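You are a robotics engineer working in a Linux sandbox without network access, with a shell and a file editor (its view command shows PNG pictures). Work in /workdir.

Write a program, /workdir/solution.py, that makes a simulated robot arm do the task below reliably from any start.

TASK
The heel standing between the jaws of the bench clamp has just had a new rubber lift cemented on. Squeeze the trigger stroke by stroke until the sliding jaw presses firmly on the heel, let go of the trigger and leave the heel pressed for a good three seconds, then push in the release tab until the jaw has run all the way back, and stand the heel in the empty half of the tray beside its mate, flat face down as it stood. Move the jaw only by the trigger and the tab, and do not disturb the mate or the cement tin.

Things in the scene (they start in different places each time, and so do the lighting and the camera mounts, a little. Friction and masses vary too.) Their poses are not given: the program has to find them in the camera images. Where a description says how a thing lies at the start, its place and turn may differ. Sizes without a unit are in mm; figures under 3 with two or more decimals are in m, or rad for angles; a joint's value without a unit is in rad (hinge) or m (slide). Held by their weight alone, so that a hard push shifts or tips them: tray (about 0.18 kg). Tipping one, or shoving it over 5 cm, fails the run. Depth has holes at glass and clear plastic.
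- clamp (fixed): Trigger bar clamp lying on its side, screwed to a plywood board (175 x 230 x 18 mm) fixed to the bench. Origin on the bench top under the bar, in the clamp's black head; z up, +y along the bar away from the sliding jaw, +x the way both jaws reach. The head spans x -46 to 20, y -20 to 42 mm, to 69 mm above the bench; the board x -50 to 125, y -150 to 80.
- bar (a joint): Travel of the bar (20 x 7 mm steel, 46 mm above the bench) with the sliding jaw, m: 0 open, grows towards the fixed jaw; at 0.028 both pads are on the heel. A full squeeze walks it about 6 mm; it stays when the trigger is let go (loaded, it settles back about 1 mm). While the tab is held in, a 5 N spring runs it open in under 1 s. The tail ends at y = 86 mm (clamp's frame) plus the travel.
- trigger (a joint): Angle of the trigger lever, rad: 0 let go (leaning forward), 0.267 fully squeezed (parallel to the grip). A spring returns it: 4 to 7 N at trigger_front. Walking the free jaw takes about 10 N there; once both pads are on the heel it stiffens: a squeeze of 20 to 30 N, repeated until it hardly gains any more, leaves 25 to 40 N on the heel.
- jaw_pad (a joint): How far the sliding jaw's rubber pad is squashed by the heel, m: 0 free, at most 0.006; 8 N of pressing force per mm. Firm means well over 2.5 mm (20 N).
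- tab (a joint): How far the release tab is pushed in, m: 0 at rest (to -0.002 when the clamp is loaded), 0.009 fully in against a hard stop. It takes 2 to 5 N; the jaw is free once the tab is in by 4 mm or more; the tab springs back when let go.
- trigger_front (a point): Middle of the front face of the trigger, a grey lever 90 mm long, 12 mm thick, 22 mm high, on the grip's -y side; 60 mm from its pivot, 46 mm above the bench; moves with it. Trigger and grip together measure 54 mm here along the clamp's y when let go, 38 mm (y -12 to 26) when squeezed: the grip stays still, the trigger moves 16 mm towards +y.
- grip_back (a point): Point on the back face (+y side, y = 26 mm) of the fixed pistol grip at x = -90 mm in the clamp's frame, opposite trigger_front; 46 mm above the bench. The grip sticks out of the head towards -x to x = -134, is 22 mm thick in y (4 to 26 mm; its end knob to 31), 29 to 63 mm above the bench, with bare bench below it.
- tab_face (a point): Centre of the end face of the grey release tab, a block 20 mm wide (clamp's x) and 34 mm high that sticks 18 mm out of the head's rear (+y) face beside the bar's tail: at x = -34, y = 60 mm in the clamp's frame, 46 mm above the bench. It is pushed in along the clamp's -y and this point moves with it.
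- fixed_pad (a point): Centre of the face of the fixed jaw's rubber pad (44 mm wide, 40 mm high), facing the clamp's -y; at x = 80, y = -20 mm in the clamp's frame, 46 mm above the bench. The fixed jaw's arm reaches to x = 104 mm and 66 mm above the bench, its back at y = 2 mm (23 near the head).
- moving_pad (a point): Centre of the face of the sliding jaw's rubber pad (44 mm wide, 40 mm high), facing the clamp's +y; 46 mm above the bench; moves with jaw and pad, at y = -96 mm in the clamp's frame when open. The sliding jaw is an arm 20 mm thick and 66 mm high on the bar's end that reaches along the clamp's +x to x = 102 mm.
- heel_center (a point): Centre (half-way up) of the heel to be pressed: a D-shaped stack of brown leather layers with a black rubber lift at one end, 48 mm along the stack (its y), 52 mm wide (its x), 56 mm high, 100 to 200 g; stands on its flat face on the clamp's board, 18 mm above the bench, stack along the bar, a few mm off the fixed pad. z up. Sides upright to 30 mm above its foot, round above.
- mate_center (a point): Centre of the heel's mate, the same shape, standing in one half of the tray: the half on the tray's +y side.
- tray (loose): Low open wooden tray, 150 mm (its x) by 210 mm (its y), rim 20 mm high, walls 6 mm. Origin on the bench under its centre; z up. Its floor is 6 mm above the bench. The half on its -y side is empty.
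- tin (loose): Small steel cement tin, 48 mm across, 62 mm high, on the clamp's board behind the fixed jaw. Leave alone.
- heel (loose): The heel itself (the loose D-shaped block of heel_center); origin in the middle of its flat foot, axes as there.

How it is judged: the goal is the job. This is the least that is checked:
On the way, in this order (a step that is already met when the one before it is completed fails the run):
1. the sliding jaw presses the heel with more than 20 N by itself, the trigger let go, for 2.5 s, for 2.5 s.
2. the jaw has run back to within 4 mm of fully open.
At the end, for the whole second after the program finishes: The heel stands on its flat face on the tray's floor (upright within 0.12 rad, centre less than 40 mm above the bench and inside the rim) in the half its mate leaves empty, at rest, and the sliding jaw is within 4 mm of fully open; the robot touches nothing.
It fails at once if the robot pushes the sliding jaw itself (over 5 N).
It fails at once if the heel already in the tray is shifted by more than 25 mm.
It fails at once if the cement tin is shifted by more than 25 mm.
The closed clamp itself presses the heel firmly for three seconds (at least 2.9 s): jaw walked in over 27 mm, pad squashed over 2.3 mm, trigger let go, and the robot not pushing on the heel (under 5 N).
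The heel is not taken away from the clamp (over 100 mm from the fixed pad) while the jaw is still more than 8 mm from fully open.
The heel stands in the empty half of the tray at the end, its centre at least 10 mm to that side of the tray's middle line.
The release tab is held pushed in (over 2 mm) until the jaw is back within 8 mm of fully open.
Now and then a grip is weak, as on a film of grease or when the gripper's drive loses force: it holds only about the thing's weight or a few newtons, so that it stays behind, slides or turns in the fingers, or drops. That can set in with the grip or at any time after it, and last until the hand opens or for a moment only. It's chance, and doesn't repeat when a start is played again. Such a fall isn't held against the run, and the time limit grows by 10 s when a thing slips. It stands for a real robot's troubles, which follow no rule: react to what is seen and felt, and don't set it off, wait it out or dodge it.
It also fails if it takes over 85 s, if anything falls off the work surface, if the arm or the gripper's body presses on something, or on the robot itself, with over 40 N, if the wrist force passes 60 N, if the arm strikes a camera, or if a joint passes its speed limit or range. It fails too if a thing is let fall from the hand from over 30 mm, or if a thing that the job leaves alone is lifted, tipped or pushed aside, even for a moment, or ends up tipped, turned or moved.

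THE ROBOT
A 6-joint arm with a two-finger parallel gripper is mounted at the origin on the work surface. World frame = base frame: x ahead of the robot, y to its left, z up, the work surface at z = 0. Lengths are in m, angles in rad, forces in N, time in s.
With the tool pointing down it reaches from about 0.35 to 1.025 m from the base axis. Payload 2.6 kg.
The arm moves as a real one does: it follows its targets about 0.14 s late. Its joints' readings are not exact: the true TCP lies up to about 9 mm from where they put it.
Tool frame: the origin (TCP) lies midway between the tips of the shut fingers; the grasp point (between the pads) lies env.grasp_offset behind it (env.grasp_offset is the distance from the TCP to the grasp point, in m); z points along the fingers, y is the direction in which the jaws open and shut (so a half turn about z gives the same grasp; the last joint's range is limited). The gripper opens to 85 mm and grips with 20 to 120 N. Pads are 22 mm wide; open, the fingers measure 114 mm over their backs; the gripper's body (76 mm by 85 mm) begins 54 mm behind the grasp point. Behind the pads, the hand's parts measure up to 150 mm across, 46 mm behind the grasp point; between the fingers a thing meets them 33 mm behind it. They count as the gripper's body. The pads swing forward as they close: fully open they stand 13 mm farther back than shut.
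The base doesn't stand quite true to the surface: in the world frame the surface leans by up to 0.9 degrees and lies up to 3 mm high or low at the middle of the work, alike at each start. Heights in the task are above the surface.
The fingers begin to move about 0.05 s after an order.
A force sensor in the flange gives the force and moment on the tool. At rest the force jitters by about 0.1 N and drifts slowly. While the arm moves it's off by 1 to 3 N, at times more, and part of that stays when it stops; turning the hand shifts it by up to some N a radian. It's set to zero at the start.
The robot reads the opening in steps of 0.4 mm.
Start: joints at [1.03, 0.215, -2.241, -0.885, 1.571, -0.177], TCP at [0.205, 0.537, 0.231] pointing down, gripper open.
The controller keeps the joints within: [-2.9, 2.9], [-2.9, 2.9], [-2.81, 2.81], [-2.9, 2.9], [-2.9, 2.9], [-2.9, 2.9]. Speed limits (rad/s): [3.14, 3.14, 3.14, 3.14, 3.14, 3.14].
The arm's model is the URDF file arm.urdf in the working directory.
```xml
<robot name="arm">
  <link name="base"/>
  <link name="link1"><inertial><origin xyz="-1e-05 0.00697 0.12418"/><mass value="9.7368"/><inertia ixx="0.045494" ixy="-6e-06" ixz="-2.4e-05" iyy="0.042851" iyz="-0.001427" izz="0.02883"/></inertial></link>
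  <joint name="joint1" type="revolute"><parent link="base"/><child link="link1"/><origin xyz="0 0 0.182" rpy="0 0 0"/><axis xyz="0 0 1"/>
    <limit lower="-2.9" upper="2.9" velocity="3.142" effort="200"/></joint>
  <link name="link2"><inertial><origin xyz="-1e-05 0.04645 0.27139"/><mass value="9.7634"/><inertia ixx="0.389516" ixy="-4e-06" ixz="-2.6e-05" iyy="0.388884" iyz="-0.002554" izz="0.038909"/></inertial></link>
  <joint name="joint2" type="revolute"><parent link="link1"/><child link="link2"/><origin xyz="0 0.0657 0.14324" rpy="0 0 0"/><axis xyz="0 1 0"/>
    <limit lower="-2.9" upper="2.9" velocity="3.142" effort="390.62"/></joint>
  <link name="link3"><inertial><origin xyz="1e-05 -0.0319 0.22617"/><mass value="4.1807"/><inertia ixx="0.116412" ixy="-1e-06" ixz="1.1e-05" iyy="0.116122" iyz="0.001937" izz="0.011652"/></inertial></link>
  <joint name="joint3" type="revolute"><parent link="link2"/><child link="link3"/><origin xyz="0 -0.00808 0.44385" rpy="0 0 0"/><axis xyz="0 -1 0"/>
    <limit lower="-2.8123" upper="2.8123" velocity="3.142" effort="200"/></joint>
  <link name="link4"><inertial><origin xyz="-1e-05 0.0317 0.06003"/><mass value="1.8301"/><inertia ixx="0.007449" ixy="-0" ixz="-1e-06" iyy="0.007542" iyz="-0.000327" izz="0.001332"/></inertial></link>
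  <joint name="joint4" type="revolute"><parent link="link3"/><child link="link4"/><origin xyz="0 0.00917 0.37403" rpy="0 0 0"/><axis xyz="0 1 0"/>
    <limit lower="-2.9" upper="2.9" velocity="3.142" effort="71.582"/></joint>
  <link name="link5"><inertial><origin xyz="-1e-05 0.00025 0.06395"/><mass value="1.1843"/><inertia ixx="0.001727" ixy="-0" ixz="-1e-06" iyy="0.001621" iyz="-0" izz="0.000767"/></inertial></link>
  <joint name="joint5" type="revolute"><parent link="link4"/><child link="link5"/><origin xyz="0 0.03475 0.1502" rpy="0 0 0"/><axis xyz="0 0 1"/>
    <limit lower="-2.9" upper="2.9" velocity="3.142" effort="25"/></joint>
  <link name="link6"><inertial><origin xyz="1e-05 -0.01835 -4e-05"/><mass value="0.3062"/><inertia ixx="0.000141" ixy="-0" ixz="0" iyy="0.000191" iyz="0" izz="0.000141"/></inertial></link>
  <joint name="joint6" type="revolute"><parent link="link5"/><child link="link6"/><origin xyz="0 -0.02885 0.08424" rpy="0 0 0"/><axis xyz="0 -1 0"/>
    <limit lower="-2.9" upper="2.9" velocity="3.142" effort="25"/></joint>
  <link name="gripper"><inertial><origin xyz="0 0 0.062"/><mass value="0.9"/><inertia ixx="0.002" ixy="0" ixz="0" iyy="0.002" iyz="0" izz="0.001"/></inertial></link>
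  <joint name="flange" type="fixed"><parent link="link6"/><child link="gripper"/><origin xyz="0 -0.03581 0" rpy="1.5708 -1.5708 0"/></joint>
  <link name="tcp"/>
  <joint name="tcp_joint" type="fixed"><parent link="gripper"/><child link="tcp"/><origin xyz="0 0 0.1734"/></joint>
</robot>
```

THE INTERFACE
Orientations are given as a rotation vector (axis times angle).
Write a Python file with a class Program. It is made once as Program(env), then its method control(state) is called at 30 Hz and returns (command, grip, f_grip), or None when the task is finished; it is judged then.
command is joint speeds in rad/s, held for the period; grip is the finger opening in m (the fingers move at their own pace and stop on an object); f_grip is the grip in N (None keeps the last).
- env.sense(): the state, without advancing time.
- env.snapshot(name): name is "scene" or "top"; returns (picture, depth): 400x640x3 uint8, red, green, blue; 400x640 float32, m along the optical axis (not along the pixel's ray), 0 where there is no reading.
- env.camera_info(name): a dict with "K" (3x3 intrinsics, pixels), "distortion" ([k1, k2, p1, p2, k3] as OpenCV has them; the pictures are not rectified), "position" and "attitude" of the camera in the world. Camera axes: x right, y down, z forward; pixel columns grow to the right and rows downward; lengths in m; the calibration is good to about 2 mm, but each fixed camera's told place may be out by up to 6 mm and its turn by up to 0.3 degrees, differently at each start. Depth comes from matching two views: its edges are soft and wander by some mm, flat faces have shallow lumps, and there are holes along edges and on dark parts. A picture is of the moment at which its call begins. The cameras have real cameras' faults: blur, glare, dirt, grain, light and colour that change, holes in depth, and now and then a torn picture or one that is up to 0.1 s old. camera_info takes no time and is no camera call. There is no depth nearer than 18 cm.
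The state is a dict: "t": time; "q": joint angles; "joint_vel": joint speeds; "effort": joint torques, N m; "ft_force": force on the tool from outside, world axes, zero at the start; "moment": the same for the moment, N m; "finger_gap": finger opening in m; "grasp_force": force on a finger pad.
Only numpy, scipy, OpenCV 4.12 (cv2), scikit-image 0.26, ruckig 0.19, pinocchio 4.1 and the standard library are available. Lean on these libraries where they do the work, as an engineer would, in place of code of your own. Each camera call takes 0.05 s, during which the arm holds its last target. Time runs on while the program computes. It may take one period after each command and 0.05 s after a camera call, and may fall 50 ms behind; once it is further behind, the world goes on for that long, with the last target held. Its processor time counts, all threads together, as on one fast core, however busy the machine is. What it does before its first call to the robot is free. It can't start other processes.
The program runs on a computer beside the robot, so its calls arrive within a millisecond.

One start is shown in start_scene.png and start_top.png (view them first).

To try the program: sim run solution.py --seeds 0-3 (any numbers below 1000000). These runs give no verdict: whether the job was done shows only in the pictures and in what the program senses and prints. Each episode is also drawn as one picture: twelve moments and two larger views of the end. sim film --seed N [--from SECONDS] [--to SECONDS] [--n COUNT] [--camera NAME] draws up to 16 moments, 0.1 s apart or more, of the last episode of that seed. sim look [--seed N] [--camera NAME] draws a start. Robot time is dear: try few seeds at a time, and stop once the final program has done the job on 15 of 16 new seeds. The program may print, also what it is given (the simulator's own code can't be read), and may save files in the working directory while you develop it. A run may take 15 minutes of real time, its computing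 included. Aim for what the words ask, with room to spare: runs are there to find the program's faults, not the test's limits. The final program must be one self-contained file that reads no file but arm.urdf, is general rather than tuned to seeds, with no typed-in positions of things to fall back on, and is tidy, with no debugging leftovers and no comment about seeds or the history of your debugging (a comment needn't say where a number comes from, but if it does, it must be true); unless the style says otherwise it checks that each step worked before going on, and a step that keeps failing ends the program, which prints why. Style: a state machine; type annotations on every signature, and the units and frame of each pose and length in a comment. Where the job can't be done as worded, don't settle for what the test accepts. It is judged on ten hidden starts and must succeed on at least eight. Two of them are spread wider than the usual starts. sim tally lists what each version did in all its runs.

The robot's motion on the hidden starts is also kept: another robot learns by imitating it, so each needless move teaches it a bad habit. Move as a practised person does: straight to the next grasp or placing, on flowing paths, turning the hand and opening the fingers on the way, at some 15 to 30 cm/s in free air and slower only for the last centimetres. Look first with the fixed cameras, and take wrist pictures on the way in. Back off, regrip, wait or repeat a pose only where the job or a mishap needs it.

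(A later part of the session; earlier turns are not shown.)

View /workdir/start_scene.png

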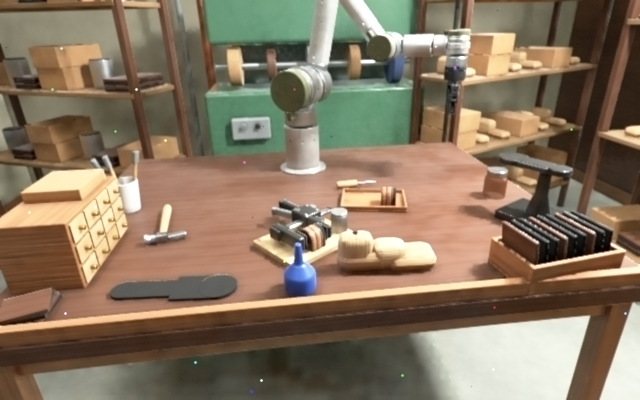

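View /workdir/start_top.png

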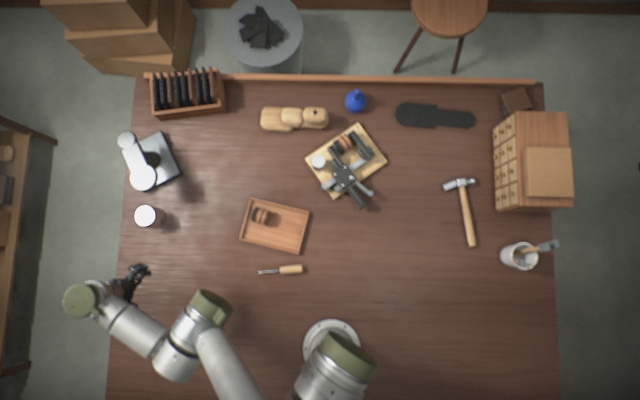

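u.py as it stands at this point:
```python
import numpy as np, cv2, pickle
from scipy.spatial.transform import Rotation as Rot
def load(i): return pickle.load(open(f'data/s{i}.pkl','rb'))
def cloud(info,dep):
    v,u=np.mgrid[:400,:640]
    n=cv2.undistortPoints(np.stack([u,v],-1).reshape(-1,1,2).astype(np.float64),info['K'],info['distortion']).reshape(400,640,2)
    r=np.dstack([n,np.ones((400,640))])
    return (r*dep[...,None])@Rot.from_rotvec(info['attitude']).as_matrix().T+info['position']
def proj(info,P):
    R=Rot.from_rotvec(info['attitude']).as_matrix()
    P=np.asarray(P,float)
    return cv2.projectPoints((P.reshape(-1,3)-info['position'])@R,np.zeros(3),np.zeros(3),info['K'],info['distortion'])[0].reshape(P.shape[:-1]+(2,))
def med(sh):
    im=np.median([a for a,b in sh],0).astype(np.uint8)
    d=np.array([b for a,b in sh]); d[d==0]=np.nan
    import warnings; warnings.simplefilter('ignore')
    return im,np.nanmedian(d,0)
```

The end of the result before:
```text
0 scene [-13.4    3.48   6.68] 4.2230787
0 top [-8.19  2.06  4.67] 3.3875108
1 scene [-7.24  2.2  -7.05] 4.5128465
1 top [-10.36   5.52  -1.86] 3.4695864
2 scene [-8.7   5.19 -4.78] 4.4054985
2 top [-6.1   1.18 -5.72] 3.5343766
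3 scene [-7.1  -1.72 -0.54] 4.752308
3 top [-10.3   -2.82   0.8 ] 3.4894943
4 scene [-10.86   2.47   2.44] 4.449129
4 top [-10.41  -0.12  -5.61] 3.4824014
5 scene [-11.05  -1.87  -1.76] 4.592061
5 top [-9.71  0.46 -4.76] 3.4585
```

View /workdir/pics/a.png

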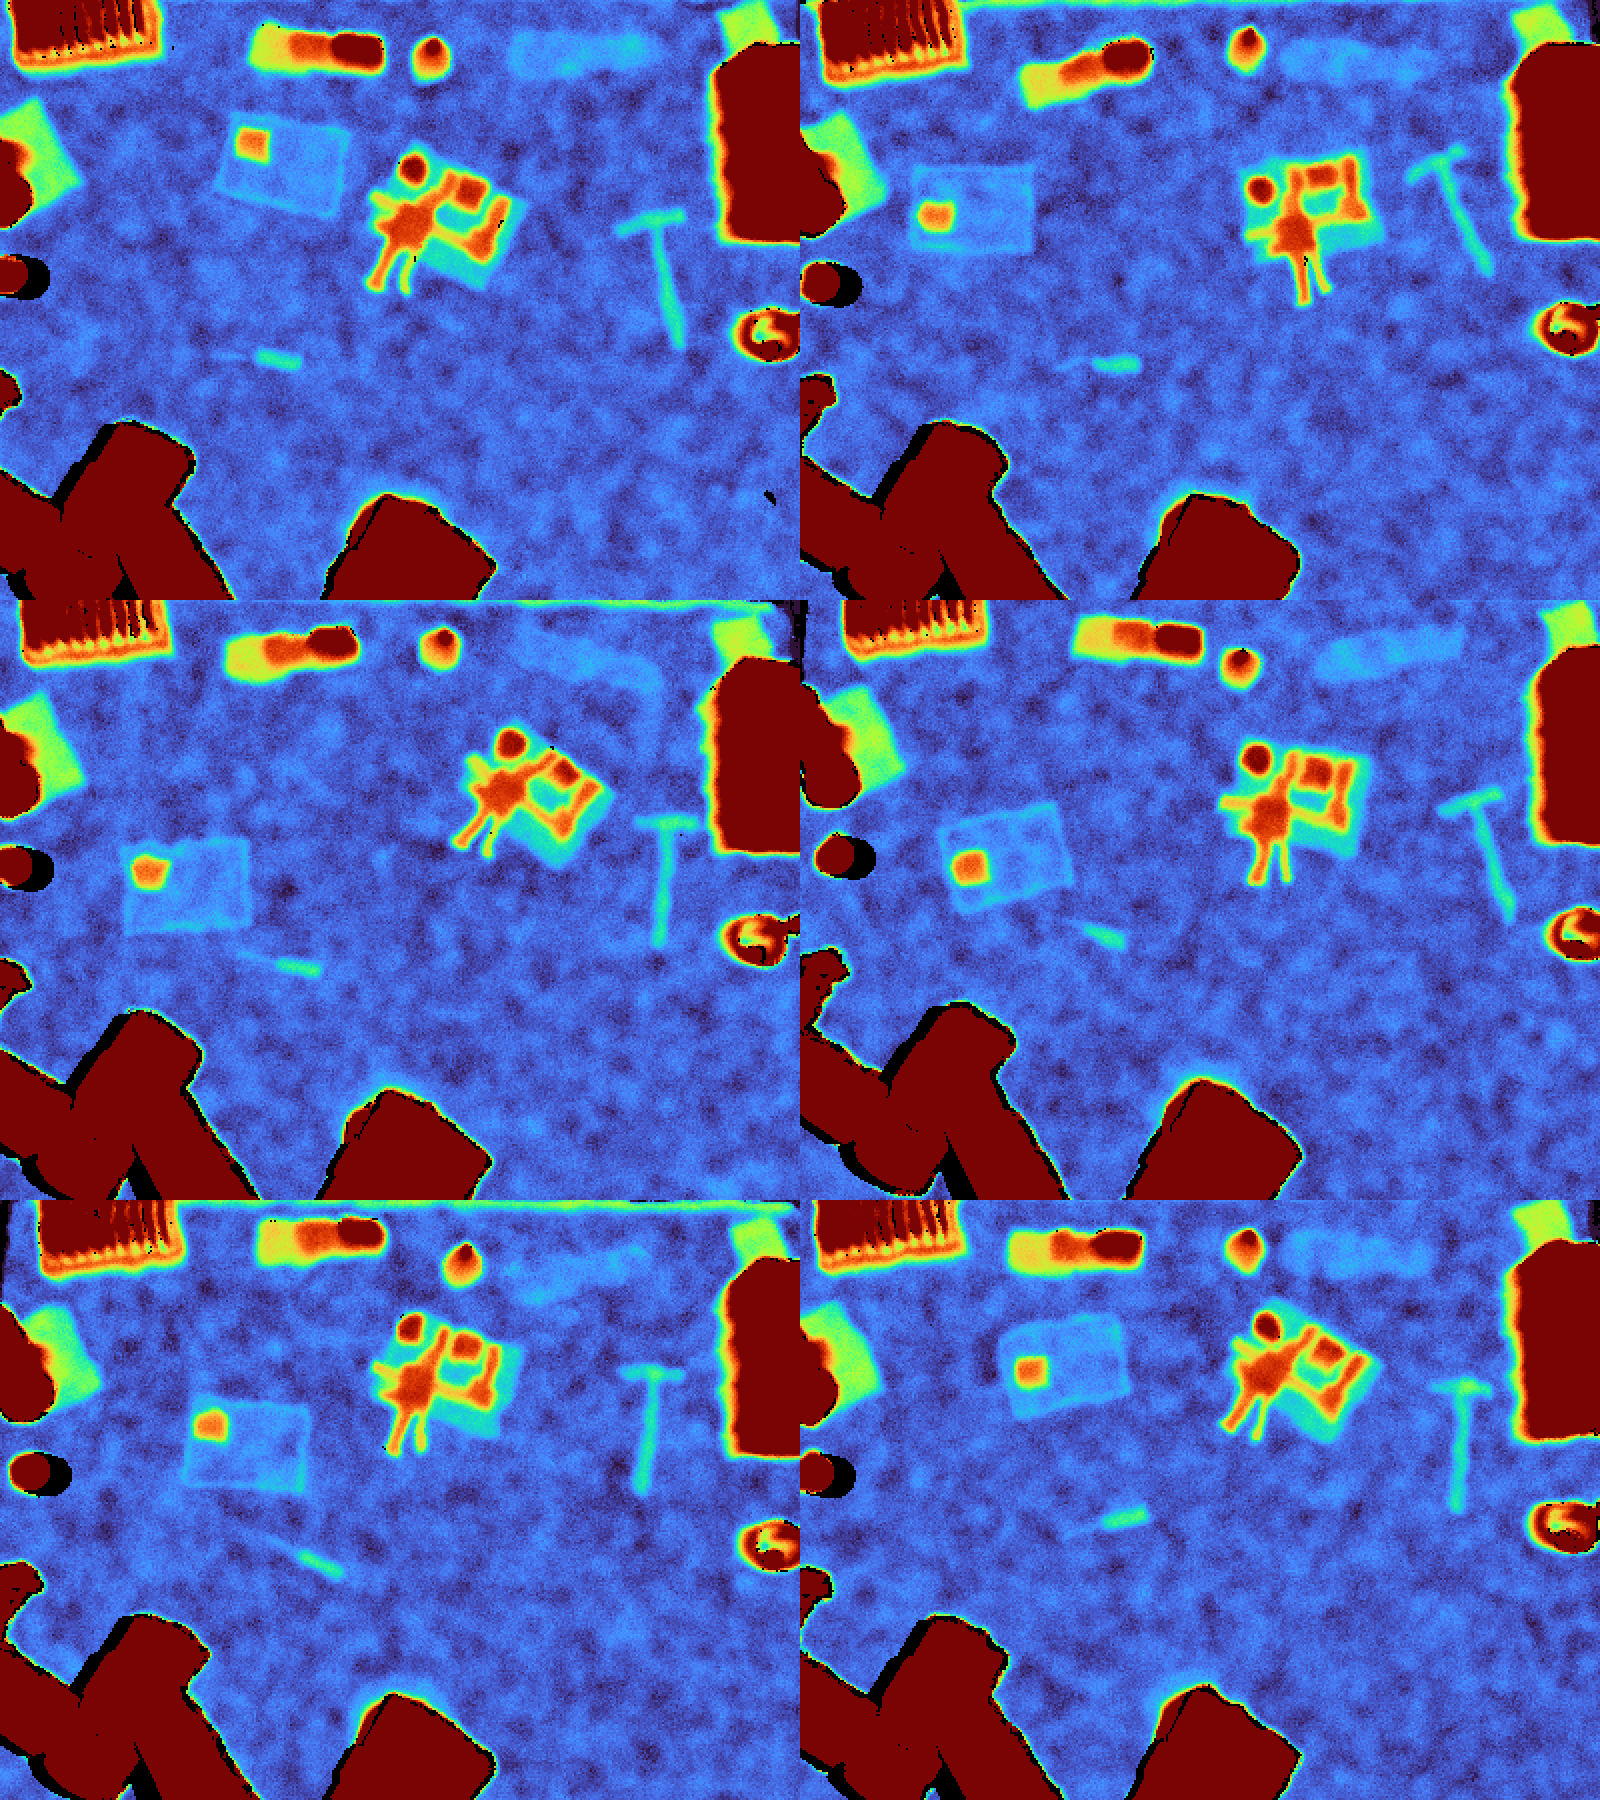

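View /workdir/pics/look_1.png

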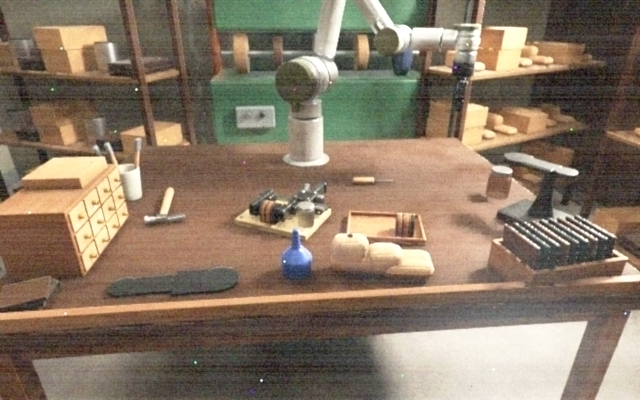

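```bash
cd /workdir; cat > v3.py <<'E'
from u import *
import time
from scipy.optimize import least_squares
from scipy.ndimage import map_coordinates
np.set_printoptions(precision=2,suppress=True)
def plane(P):
    p=P.reshape(-1,3); p=p[np.isfinite(p[:,2])]
    p=p[(p[:,0]>.1)&(p[:,0]<.9)&(abs(p[:,1])<.55)&(abs(p[:,2])<.04)]
    A=np.c_[p[:,0],p[:,1],np.ones(len(p))]; c=np.array([0,0,np.median(p[:,2])])
    for t in(.015,.008,.005,.005,.004):
        m=abs(A@c-p[:,2])<t; c=np.linalg.lstsq(A[m],p[m,2],rcond=None)[0]
    return c
def model():
    M=np.zeros((400,400),np.float32)
    def box(x0,x1,y0,y1,h): M[x0+200:x1+200,y0+200:y1+200]=np.maximum(M[x0+200:x1+200,y0+200:y1+200],h)
    box(-50,125,-150,80,18);box(-46,20,-20,42,69);box(-134,-46,4,26,63);box(-10,10,-120,86,50);box(-44,-24,42,60,63);box(20,104,-20,2,66);box(20,40,2,23,66)
    box(-20,102,-122,-102,66);box(58,102,-102,-96,66);box(54,106,-71,-23,70)
    for x in range(-117,-46):
        y=int(-28+(x+88)*.273); box(x,x+1,y,y+12,57)
    return cv2.GaussianBlur(M,(0,0),3.5)/1000
M=model()
def R2(a): return np.array([[np.cos(a),-np.sin(a)],[np.sin(a),np.cos(a)]])
def fit(p,h,x0):
    l=(p-x0[:2])@R2(x0[2]); m=(l[:,0]>-.15)&(l[:,0]<.14)&(l[:,1]>-.165)&(l[:,1]<.1)&~((l[:,0]>.035)&(l[:,1]>.01))
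    p=p[m];h=h[m]
    def r(x):
        l=(p-x[:2])@R2(x[2]); return map_coordinates(M,(l*1000+199.5).T,order=1)-h
    return least_squares(r,x0,loss='soft_l1',f_scale=.005,diff_step=None,x_scale=[1,1,10],jac=lambda x:np.stack([(r(x+e)-r(x-e))/2/e.sum() for e in np.diag([5e-4,5e-4,5e-3])],1)).x
px=[(336,204,-.5),(378,205,.1),(382,184,-.7),(366,195,-.1),(338,181,-.25),(364,177,-.6)]
if __name__=='__main__':
  out=[];hs=[];res=[];sc=[]
  for i in range(6):
    d=load(i); im,dep=med(d['top']); inf=d['top_info'];P=cloud(inf,dep); c=plane(P)
    x0=np.r_[P[px[i][1],px[i][0],:2],px[i][2]]
    H=P[...,2]-P[...,:2]@c[:2]-c[2]; ok=np.isfinite(H)
    x=fit(P[ok][:,:2],H[ok],x0);x=fit(P[ok][:,:2],H[ok],x); print(i,x*[1000,1000,57.3]); res.append(x)
    g=np.mgrid[160:-160:-.6,130:-190:-.6].transpose(1,2,0)/1000
    w=g@R2(x[2]).T+x[:2]
    def ortho(inf,c,img,z):
        uv=proj(inf,np.dstack([w,w@c[:2]+c[2]+z])).astype(np.float32); return cv2.remap(img,uv[...,0],uv[...,1],cv2.INTER_CUBIC)
    def draw(o,bs):
        o=np.ascontiguousarray(o)
        for x0,x1,y0,y1 in bs: cv2.rectangle(o,(round((130-y0)/.6),round((160-x0)/.6)),(round((130-y1)/.6),round((160-x1)/.6)),(0,255,0),1)
        return o
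    out.append(draw(ortho(inf,c,im,.018),[(-50,125,-150,80)])); hs.append((ortho(inf,c,im,.063),ortho(inf,c,np.nan_to_num(H,nan=.03),.063)))
    im,dep=med(d['scene']); inf=d['scene_info'];c=plane(cloud(inf,dep)); sc.append(draw(ortho(inf,c,im,.018),[(-50,125,-150,80)]))
  np.save('data/fit.npy',res)
  B=[(-46,20,-20,42),(-134,-46,4,26),(-10,10,-120,86),(-44,-24,42,60),(20,104,-20,2),(-20,102,-122,-102),(54,106,-71,-23)]
  a=draw(np.mean([h[0] for h in hs],0).astype(np.uint8),B); b=draw(cv2.applyColorMap((np.clip((np.mean([h[1] for h in hs],0)+.01)/.09,0,1)*255).astype(np.uint8),cv2.COLORMAP_TURBO)[...,::-1],B)
  cv2.imwrite('pics/a.png',np.vstack([np.hstack(out[:3]),np.hstack(out[3:]),np.hstack([a,b,np.mean([h[0] for h in hs],0).astype(np.uint8)])])[...,::-1])
  cv2.imwrite('pics/b.png',np.vstack([np.hstack(sc[:3]),np.hstack(sc[3:])])[...,::-1])
E
python3 v3.py
```

View /workdir/pics/a.png

View /workdir/pics/b.png

```text
0 [515.37 -43.15 -28.96]
1 [ 501.49 -164.46   10.18]
2 [ 578.14 -203.15  -36.49]
3 [ 517.45 -117.35   -6.51]
4 [585.09 -29.98 -15.54]
5 [ 591.4  -141.42  -34.48]
```

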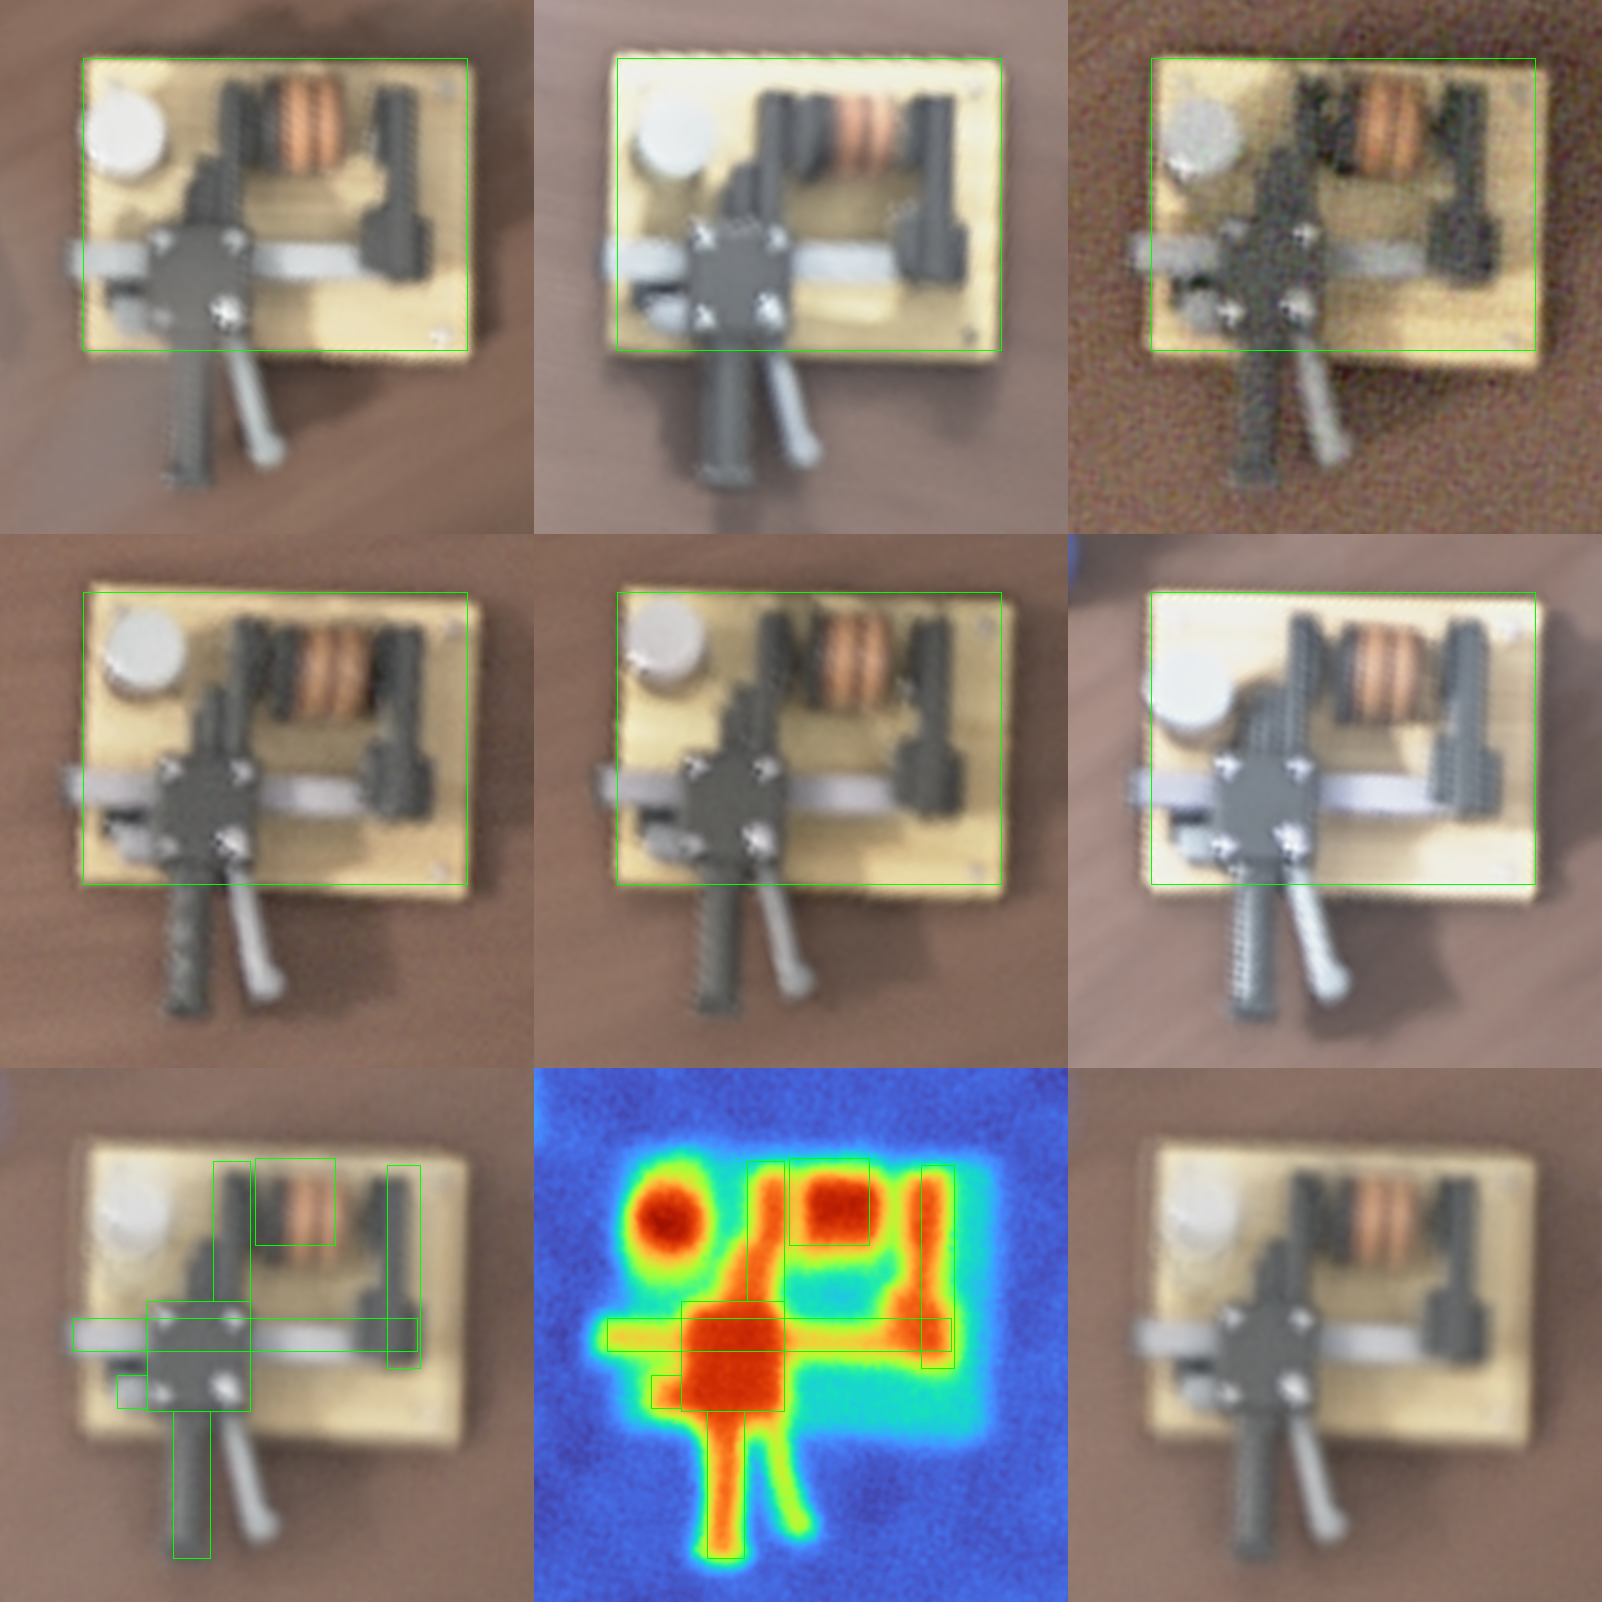

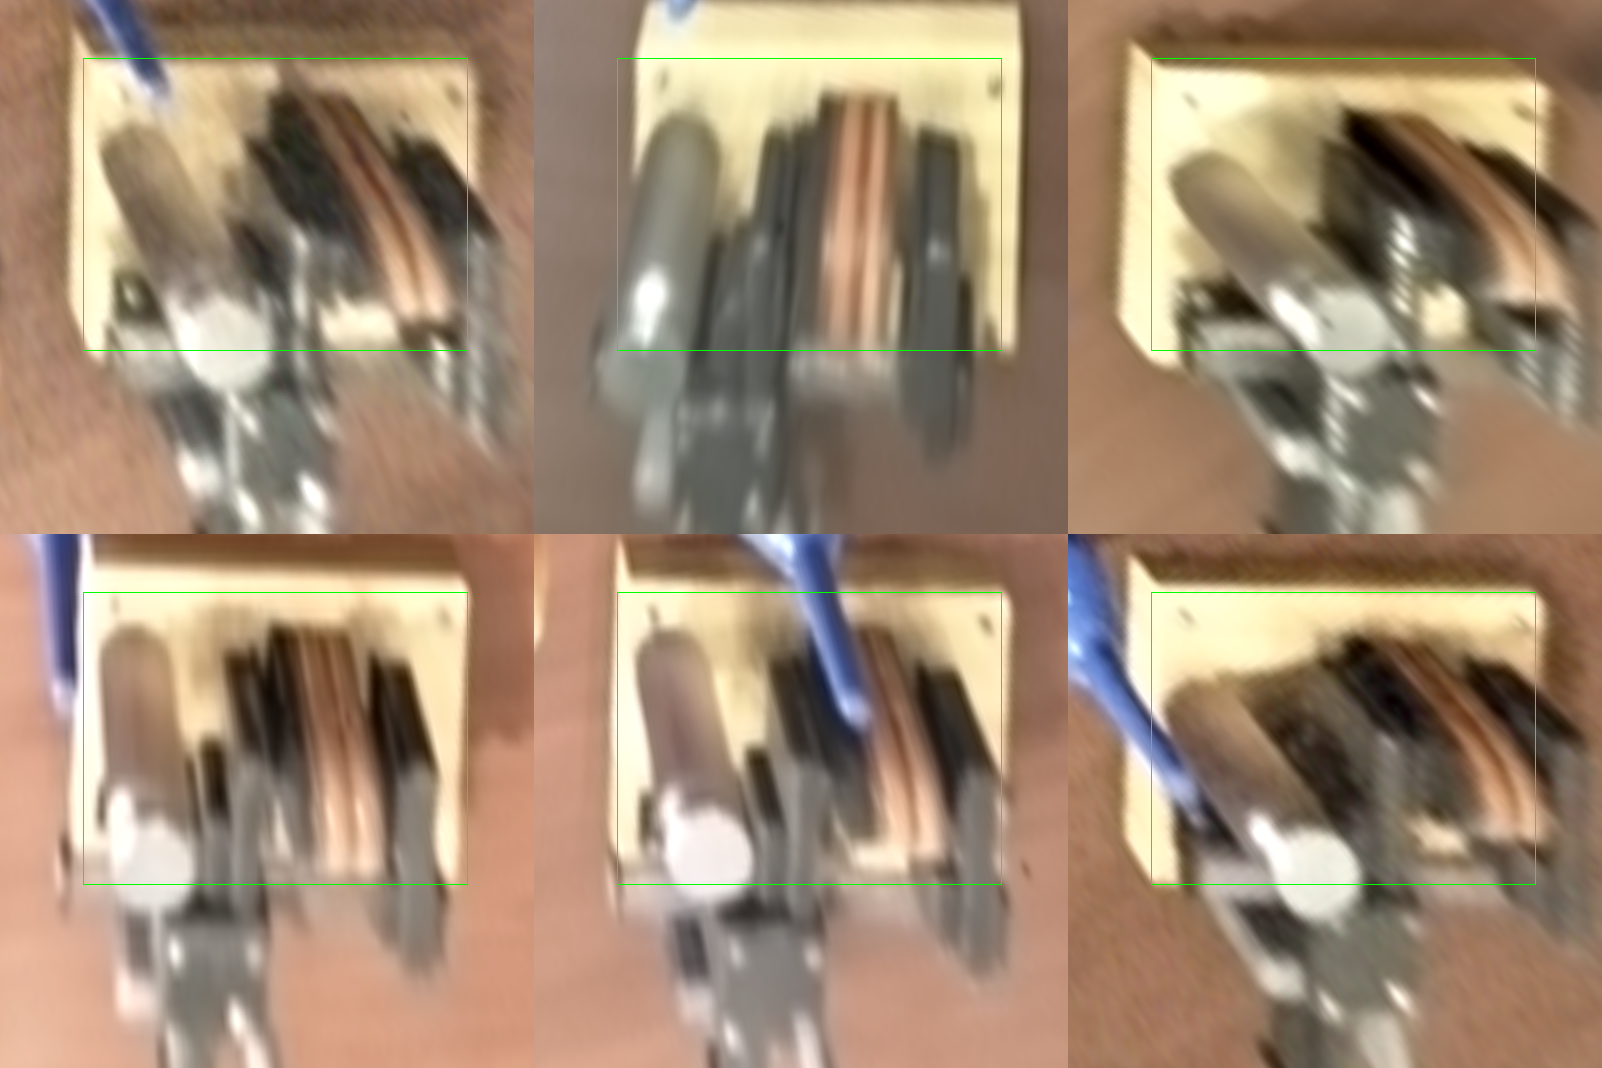

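```bash
cd /workdir; cat > p1.py <<'E'
"""Press a heel in a trigger clamp, release it and stand it in the tray beside its mate.

Units are m, rad, s and N unless a comment says otherwise. Frames:
  world  the arm's base frame
  bench  the world frame tilted and shifted so that z is the height above the bench top
  clamp, tray, heel  as in the task description
  tool   origin at the TCP, z along the fingers, y the way the jaws open
"""
from __future__ import annotations

from collections import Counter
from dataclasses import dataclass, replace
from enum import Enum, auto
from typing import Any, Callable, Generator, Optional, Sequence

import cv2
import numpy as np
import pinocchio as pin
from scipy import ndimage
from scipy.optimize import least_squares
from scipy.spatial.transform import Rotation

cv2.setNumThreads(1)

Array = np.ndarray
Command = tuple[Array, float, float]  # joint speeds (rad/s), finger opening (m), grip force (N)
Steps = Generator[Command, None, Any]  # one command per control period, then a result

DT = 1 / 30  # s, control period

# The bench frame in the world frame; it is the same at every start.
BENCH_TURN = Rotation.from_rotvec([0.0014, 0.0095, 0.0]).as_matrix()
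BENCH_ORIGIN = np.array([0.0, 0.0, 0.0037])  # m

# Clamp as boxes (x from, x to, y from, y to, top): mm, clamp frame, jaw open, heel in place.
BOARD = (-50, 125, -150, 80, 18)
CLAMP_BOXES = (
    BOARD,
    (-46, 20, -20, 42, 69),  # head
    (-134, -46, 4, 26, 63),  # grip
    *((x, x + 6, y, y + 12, 57) for x, y in zip(range(-118, -46, 6), np.linspace(-35, -17, 12))),  # trigger
    (-10, 10, -120, 86, 50),  # bar
    (-44, -24, 42, 60, 63),  # tab
    (20, 104, -18, 2, 66), (20, 55, 2, 20, 60),  # fixed jaw
    (-16, 102, -122, -102, 66), (-16, 24, -128, -90, 64), (58, 102, -102, -96, 66),  # sliding jaw
    (54, 106, -74, -26, 70),  # heel
)
BOARD_TOP = 0.018  # m above the bench
TRAY_FLOOR = 0.006  # m above the bench


# ---------------------------------------------------------------- geometry

def turn_z(yaw: float) -> Array:
    """Rotation matrix for a turn of yaw (rad) about z."""
    c, s = np.cos(yaw), np.sin(yaw)
    return np.array([[c, -s, 0.0], [s, c, 0.0], [0.0, 0.0, 1.0]])


@dataclass(frozen=True)
class Frame:
    """A frame lying on the bench top: x, y (m) and yaw (rad) in the bench frame."""
    x: float
    y: float
    yaw: float

    def to_bench(self, points: Any) -> Array:
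        """Points (m) from this frame to the bench frame."""
        return np.asarray(points) @ turn_z(self.yaw).T + [self.x, self.y, 0.0]

    def to_local(self, points: Any) -> Array:
        """Points (m) from the bench frame to this frame."""
        return (np.asarray(points) - [self.x, self.y, 0.0]) @ turn_z(self.yaw)

    def axis(self, index: int) -> Array:
        """One of this frame's unit axes in the bench frame."""
        return turn_z(self.yaw)[:, index]

    def shifted(self, dx: float, dy: float, dyaw: float = 0.0) -> Frame:
        """This frame moved along its own axes (m) and turned (rad)."""
        x, y, _ = self.to_bench([dx, dy, 0.0])
        return Frame(x, y, self.yaw + dyaw)


# ---------------------------------------------------------------- perception

CELL = 0.006  # m, cell of the height map
MAP_CORNER = np.array([0.12, -0.66])  # m, bench frame: the map covers the arm's reach ahead
MAP_SHAPE = (150, 220)


@dataclass
class View:
    """What one camera saw."""
    picture: Array  # RGB, float32
    points: Array  # N x 3, m, bench frame


class Camera:
    """A fixed camera whose told pose is trued up against the bench top in its first view."""

    def __init__(self, env: Any, name: str) -> None:
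        info = env.camera_info(name)
        self.env, self.name = env, name
        self.matrix, self.distortion = np.asarray(info["K"]), np.asarray(info["distortion"])
        # Camera pose: m, bench frame.
        self.turn = BENCH_TURN.T @ Rotation.from_rotvec(info["attitude"]).as_matrix()
        self.position = BENCH_TURN.T @ (info["position"] - BENCH_ORIGIN)
        self.rays: Optional[Array] = None  # per pixel, camera frame, z = 1

    def look(self, shots: int) -> View:
        """Merge a few snapshots, which takes out grain, flickering holes and torn pictures."""
        pictures, depths = zip(*(self.env.snapshot(self.name) for _ in range(shots)))
        ordered = np.sort(np.stack(depths, -1).reshape(-1, shots), axis=1)
        holes = (ordered == 0).sum(1)
        seen = np.flatnonzero(holes <= shots // 2)
        middle = holes[seen] + shots - 1
        depth = (ordered[seen, middle // 2] + ordered[seen, (middle + 1) // 2])[:, None] / 2
        if self.rays is None:
            pixels = np.indices(depths[0].shape, np.float32)[::-1].reshape(2, -1).T
            flat = cv2.undistortPoints(pixels[:, None].copy(), self.matrix, self.distortion)[:, 0]
            self.rays = np.c_[flat, np.ones(len(flat))]
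            self._level((self.rays[seen[::5]] * depth[::5]) @ self.turn.T + self.position)
        points = (self.rays[seen] * depth) @ self.turn.T + self.position
        return View(np.mean(pictures, 0, dtype=np.float32), points[on_map(points)])

    def _level(self, points: Array) -> None:
        """Tilt and raise the camera so that the bench top among the points (m, bench frame) is at z = 0."""
        points = points[on_map(points) & (np.abs(points[:, 2]) < 0.03)]
        design = np.c_[points[:, :2] - self.position[:2], np.ones(len(points))]
        plane = np.array([0.0, 0.0, np.median(points[:, 2])])
        for band in (0.015, 0.008, 0.005, 0.005, 0.005):  # m
            near = np.abs(design @ plane - points[:, 2]) < band
            plane = np.linalg.lstsq(design[near], points[near, 2], rcond=None)[0]
        self.turn = Rotation.from_rotvec([-plane[1], plane[0], 0.0]).as_matrix() @ self.turn
        self.position = self.position - [0.0, 0.0, plane[2]]

    def colours(self, view: View, points: Array) -> Array:
        """Colours of the picture at an A x B x 3 array of points (m, bench frame)."""
        local = (points.reshape(-1, 3) - self.position) @ self.turn
        pixels = cv2.projectPoints(local, np.zeros(3), np.zeros(3), self.matrix, self.distortion)[0]
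        pixels = pixels.reshape(*points.shape[:2], 2).astype(np.float32)
        return cv2.remap(view.picture, pixels, None, cv2.INTER_CUBIC)


def map_cells(points: Array) -> Array:
    """Height map indices of points (m, bench frame)."""
    return np.rint((points[..., :2] - MAP_CORNER) / CELL).astype(int)


def on_map(points: Array) -> Array:
    """Which points (m, bench frame) are on or above the mapped part of the bench."""
    row, col = map_cells(points).T
    return (row >= 0) & (row < MAP_SHAPE[0]) & (col >= 0) & (col < MAP_SHAPE[1]) & (points[:, 2] > -0.04)


def height_map(points: Array) -> Array:
    """Mean height (m) of the points (bench frame) in each cell; holes take the nearest reading."""
    index = np.ravel_multi_index(tuple(map_cells(points).T), MAP_SHAPE)
    count = np.bincount(index, minlength=np.prod(MAP_SHAPE)).reshape(MAP_SHAPE)
    total = np.bincount(index, points[:, 2], np.prod(MAP_SHAPE)).reshape(MAP_SHAPE)
    nearest = ndimage.distance_transform_edt(count == 0, return_distances=False, return_indices=True)
    return (total / np.maximum(count, 1))[tuple(nearest)].astype(np.float32)


class Relief:
    """A thing as the depth camera sees it from above: heights (m) on a 1 mm grid in its own frame."""
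    HALF = 204  # mm from the grid's middle to its edge

    def __init__(self, boxes: Sequence[tuple], region: tuple, ignored: tuple, ceiling: float) -> None:
        """Only region, less ignored, is compared (all boxes in mm); heights count up to ceiling (m)."""
        self.heights = cv2.GaussianBlur(self._paint(boxes), (0, 0), 4.0) / 1000
        self.ignored = self._paint([(*ignored, 1)])
        self.weights = self._paint([(*region, 1)]) * (1 - self.ignored)
        self.ceiling = ceiling
        span = np.arange(-self.HALF, self.HALF + 1, CELL * 1000) / 1000
        grid = np.stack(np.meshgrid(span, span, [0.0], indexing="ij"), -1)[:, :, 0]
        self.templates = [
            (yaw, *(self._read(layer, Frame(0, 0, yaw), grid)
                    for layer in (self.heights, self.weights, self.ignored)))
            for yaw in np.radians(np.arange(-180, 180, 7.5))]

    def _paint(self, boxes: Sequence[tuple]) -> Array:
        layer = np.zeros((2 * self.HALF, 2 * self.HALF), np.float32)
        for *extent, top in boxes:
            x0, x1, y0, y1 = (round(edge) + self.HALF for edge in extent)
            layer[x0:x1, y0:y1] = np.maximum(layer[x0:x1, y0:y1], top)
        return layer

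    def _read(self, layer: Array, frame: Frame, points: Array) -> Array:
        index = frame.to_local(points)[..., :2] * 1000 + self.HALF - 0.5
        return ndimage.map_coordinates(layer, np.moveaxis(index, -1, 0), order=1)

    def find(self, points: Array, heights: Array, tall_area: float = 0.0) -> tuple[Frame, float]:
        """The best match and its mean height error (m); the ignored part must hold tall_area (m2) of things."""
        clipped = np.clip(heights, -0.005, self.ceiling)
        tall = (heights > 0.035).astype(np.float32) * CELL ** 2
        best_cost, guess = np.inf, np.zeros(3)
        for yaw, model, weight, ignored in self.templates:
            cost = (cv2.matchTemplate(clipped ** 2, weight, cv2.TM_CCORR)
                    - 2 * cv2.matchTemplate(clipped, weight * model, cv2.TM_CCORR)
                    + (weight * model ** 2).sum()) / weight.sum()
            if tall_area:
                cost += cv2.matchTemplate(tall, ignored, cv2.TM_CCORR) < tall_area
            cell = np.unravel_index(cost.argmin(), cost.shape)
            if cost[cell] < best_cost:
                best_cost = cost[cell]
                guess = np.r_[MAP_CORNER + np.array(cell) * CELL + self.HALF / 1000, yaw]
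        points = points[(np.abs(points[:, :2] - guess[:2]) < self.HALF / 1000).all(1) & (points[:, 2] < 0.12)]
        points = points[self._read(self.weights, Frame(*guess), points) > 0.5]
        measured = np.minimum(points[:, 2], self.ceiling)
        model = self.heights.astype(float)
        fit = least_squares(lambda pose: self._read(model, Frame(*pose), points) - measured,
                            guess, loss="soft_l1", f_scale=0.004, x_scale=[1, 1, 10], max_nfev=20)
        return Frame(*fit.x), float(np.abs(fit.fun).mean())


# The tin's corner of the board and the mate's half of the tray are left out of the comparison.
CLAMP_RELIEF = Relief(CLAMP_BOXES, (-145, 135, -160, 95), (35, 135, 12, 95), 0.09)
TRAY_RELIEF = Relief([(-75, 75, -105, 105, 6), (-75, -69, -105, 105, 20), (69, 75, -105, 105, 20),
                      (-75, 75, -105, -99, 20), (-75, 75, 99, 105, 20)],
                     (-92, 92, -122, 122), (-66, 66, 8, 97), 0.02)


def snap_to_board(camera: Camera, view: View, clamp: Frame) -> Frame:
    """Sharpen the clamp's frame on the outline of its pale board in the colour picture."""
    x0, x1, y0, y1, top = np.array(BOARD) / 1000
    stretches = (((x1, y0), (x1, y1), (1, 0)), ((x0, y0), (x1, y0), (0, -1)),  # ends and outward normal
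                 ((x0, y0), (x0, -0.03), (-1, 0)), ((x0, 0.05), (x0, y1), (-1, 0)),
                 ((x0, y1), (-0.015, y1), (0, 1)), ((0.02, y1), (x1, y1), (0, 1)))
    spots, normals = [], []  # m, clamp frame
    for start, end, normal in stretches:
        along = np.linspace((*start, top), (*end, top), int(np.hypot(*np.subtract(end, start)) / 0.003))[2:-2]
        spots.extend(along)
        normals.extend([(*normal, 0)] * len(along))
    spots, normals = np.array(spots), np.array(normals, float)
    # Where the camera sees the board's side, the outline lies between its top and bottom edges.
    spots[((clamp.to_local(camera.position) - spots) * normals).sum(1) > 0, 2] = top * 0.75
    across = np.arange(-0.009, 0.0091, 0.0005)
    profiles = camera.colours(view, clamp.to_bench(spots[:, None] + across[:, None] * normals[:, None]))
    offsets = across[ndimage.gaussian_filter(profiles[..., 1], (0.7, 3), order=(0, 1), mode="nearest").argmin(1)]
    # Unknowns: shift in x and y, turn, and how far glare swells the outline.
    design = np.c_[normals[:, :2], np.cross(spots, normals)[:, 2], np.ones(len(spots))]
    fit = least_squares(lambda u: design @ u - offsets, np.zeros(4), lambda u: design,
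                        loss="soft_l1", f_scale=0.0005)
    return clamp.shifted(*fit.x[:3])

E
cat > t1.py <<'E'
import time,sys,glob
from u import load
from p1 import *
class Env:
    def __init__(s,d): s.d=d; s.k=0
    def camera_info(s,n): return s.d[n+'_info']
    def snapshot(s,n): s.k+=1; return s.d[n][s.k%len(s.d[n])]
if __name__=='__main__':
  out=[];o2=[]
  for i in range(6):
    e=Env(load(i)); t=[time.process_time()]
    c=Camera(e,'top'); v=c.look(4); t+=[time.process_time()]; H=height_map(v.points)
    f,er=CLAMP_RELIEF.find(v.points,H);t+=[time.process_time()]; g=snap_to_board(c,v,snap_to_board(c,v,f));t+=[time.process_time()]; tr,e2=TRAY_RELIEF.find(v.points,H,.001);t+=[time.process_time()]
    print(i,np.round(np.diff(t),2),np.round(f.to_local([g.x,g.y,0])*1000,1),round((g.yaw-f.yaw)*57.3,1),er,e2)
    G=np.mgrid[160:-160:-.8,150:-170:-.8].transpose(1,2,0)/1000
    for fr,z,b,o in((g,.018,BOARD[:4],out),(tr,.02,(-75,75,-105,105),o2)):
        im=np.clip(c.colours(v,fr.to_bench(np.dstack([G,np.full(G.shape[:2],z)]))),0,255).astype(np.uint8)
        cv2.rectangle(im,(round((150-b[2])/.8),round((160-b[0])/.8)),(round((150-b[3])/.8),round((160-b[1])/.8)),(0,255,0)); o.append(im)
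  a=out+o2
  cv2.imwrite('pics/a.png',np.vstack([np.hstack(a[k:k+4]) for k in(0,4,8)])[...,::-1])
  m=pin.buildModelFromUrdf('arm.urdf');d=m.createData()
  for q in([1.03, 0.215, -2.241, -0.885, 1.571, -0.177],load(0)['st']['q']):
    pin.framesForwardKinematics(m,d,np.array(q));print(d.oMf[m.getFrameId('tcp')])
E
OMP_NUM_THREADS=1 python3 t1.py
```

View /workdir/pics/a.png

```text
0 [0.17 0.11 0.01 0.13] [-1.2 -2.2  0. ] -0.8 0.0046843972875462315 0.0021511294679560215
1 [0.12 0.13 0.01 0.1 ] [-0.7  3.7  0. ] -1.2 0.005365477896608442 0.002440269530544941
2 [0.11 0.11 0.01 0.11] [-2.1 -2.3  0. ] -1.8 0.005030565756748576 0.002365688340510491
3 [0.12 0.11 0.01 0.13] [0.2 0.4 0. ] -2.2 0.006069724279151284 0.0024032432446403065
4 [0.09 0.12 0.02 0.14] [-1.  -1.1  0. ] -2.0 0.0051198683159647575 0.0027073481002763723
5 [0.11 0.09 0.01 0.11] [-2.4  1.7  0. ] -1.1 0.005454894471895119 0.0024225146163244097
  R =
    0.355828     0.934551 -0.000282896
    0.934551    -0.355828  -6.8447e-05
 -0.00016463 -0.000240026           -1
  p = 0.204242 0.537442 0.231248

  R =
   0.355671    0.934596 -0.00539624
   0.934555   -0.355707 -0.00888968
 -0.0102277 -0.00188128   -0.999946
  p =  0.20236 0.533817 0.227498
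```

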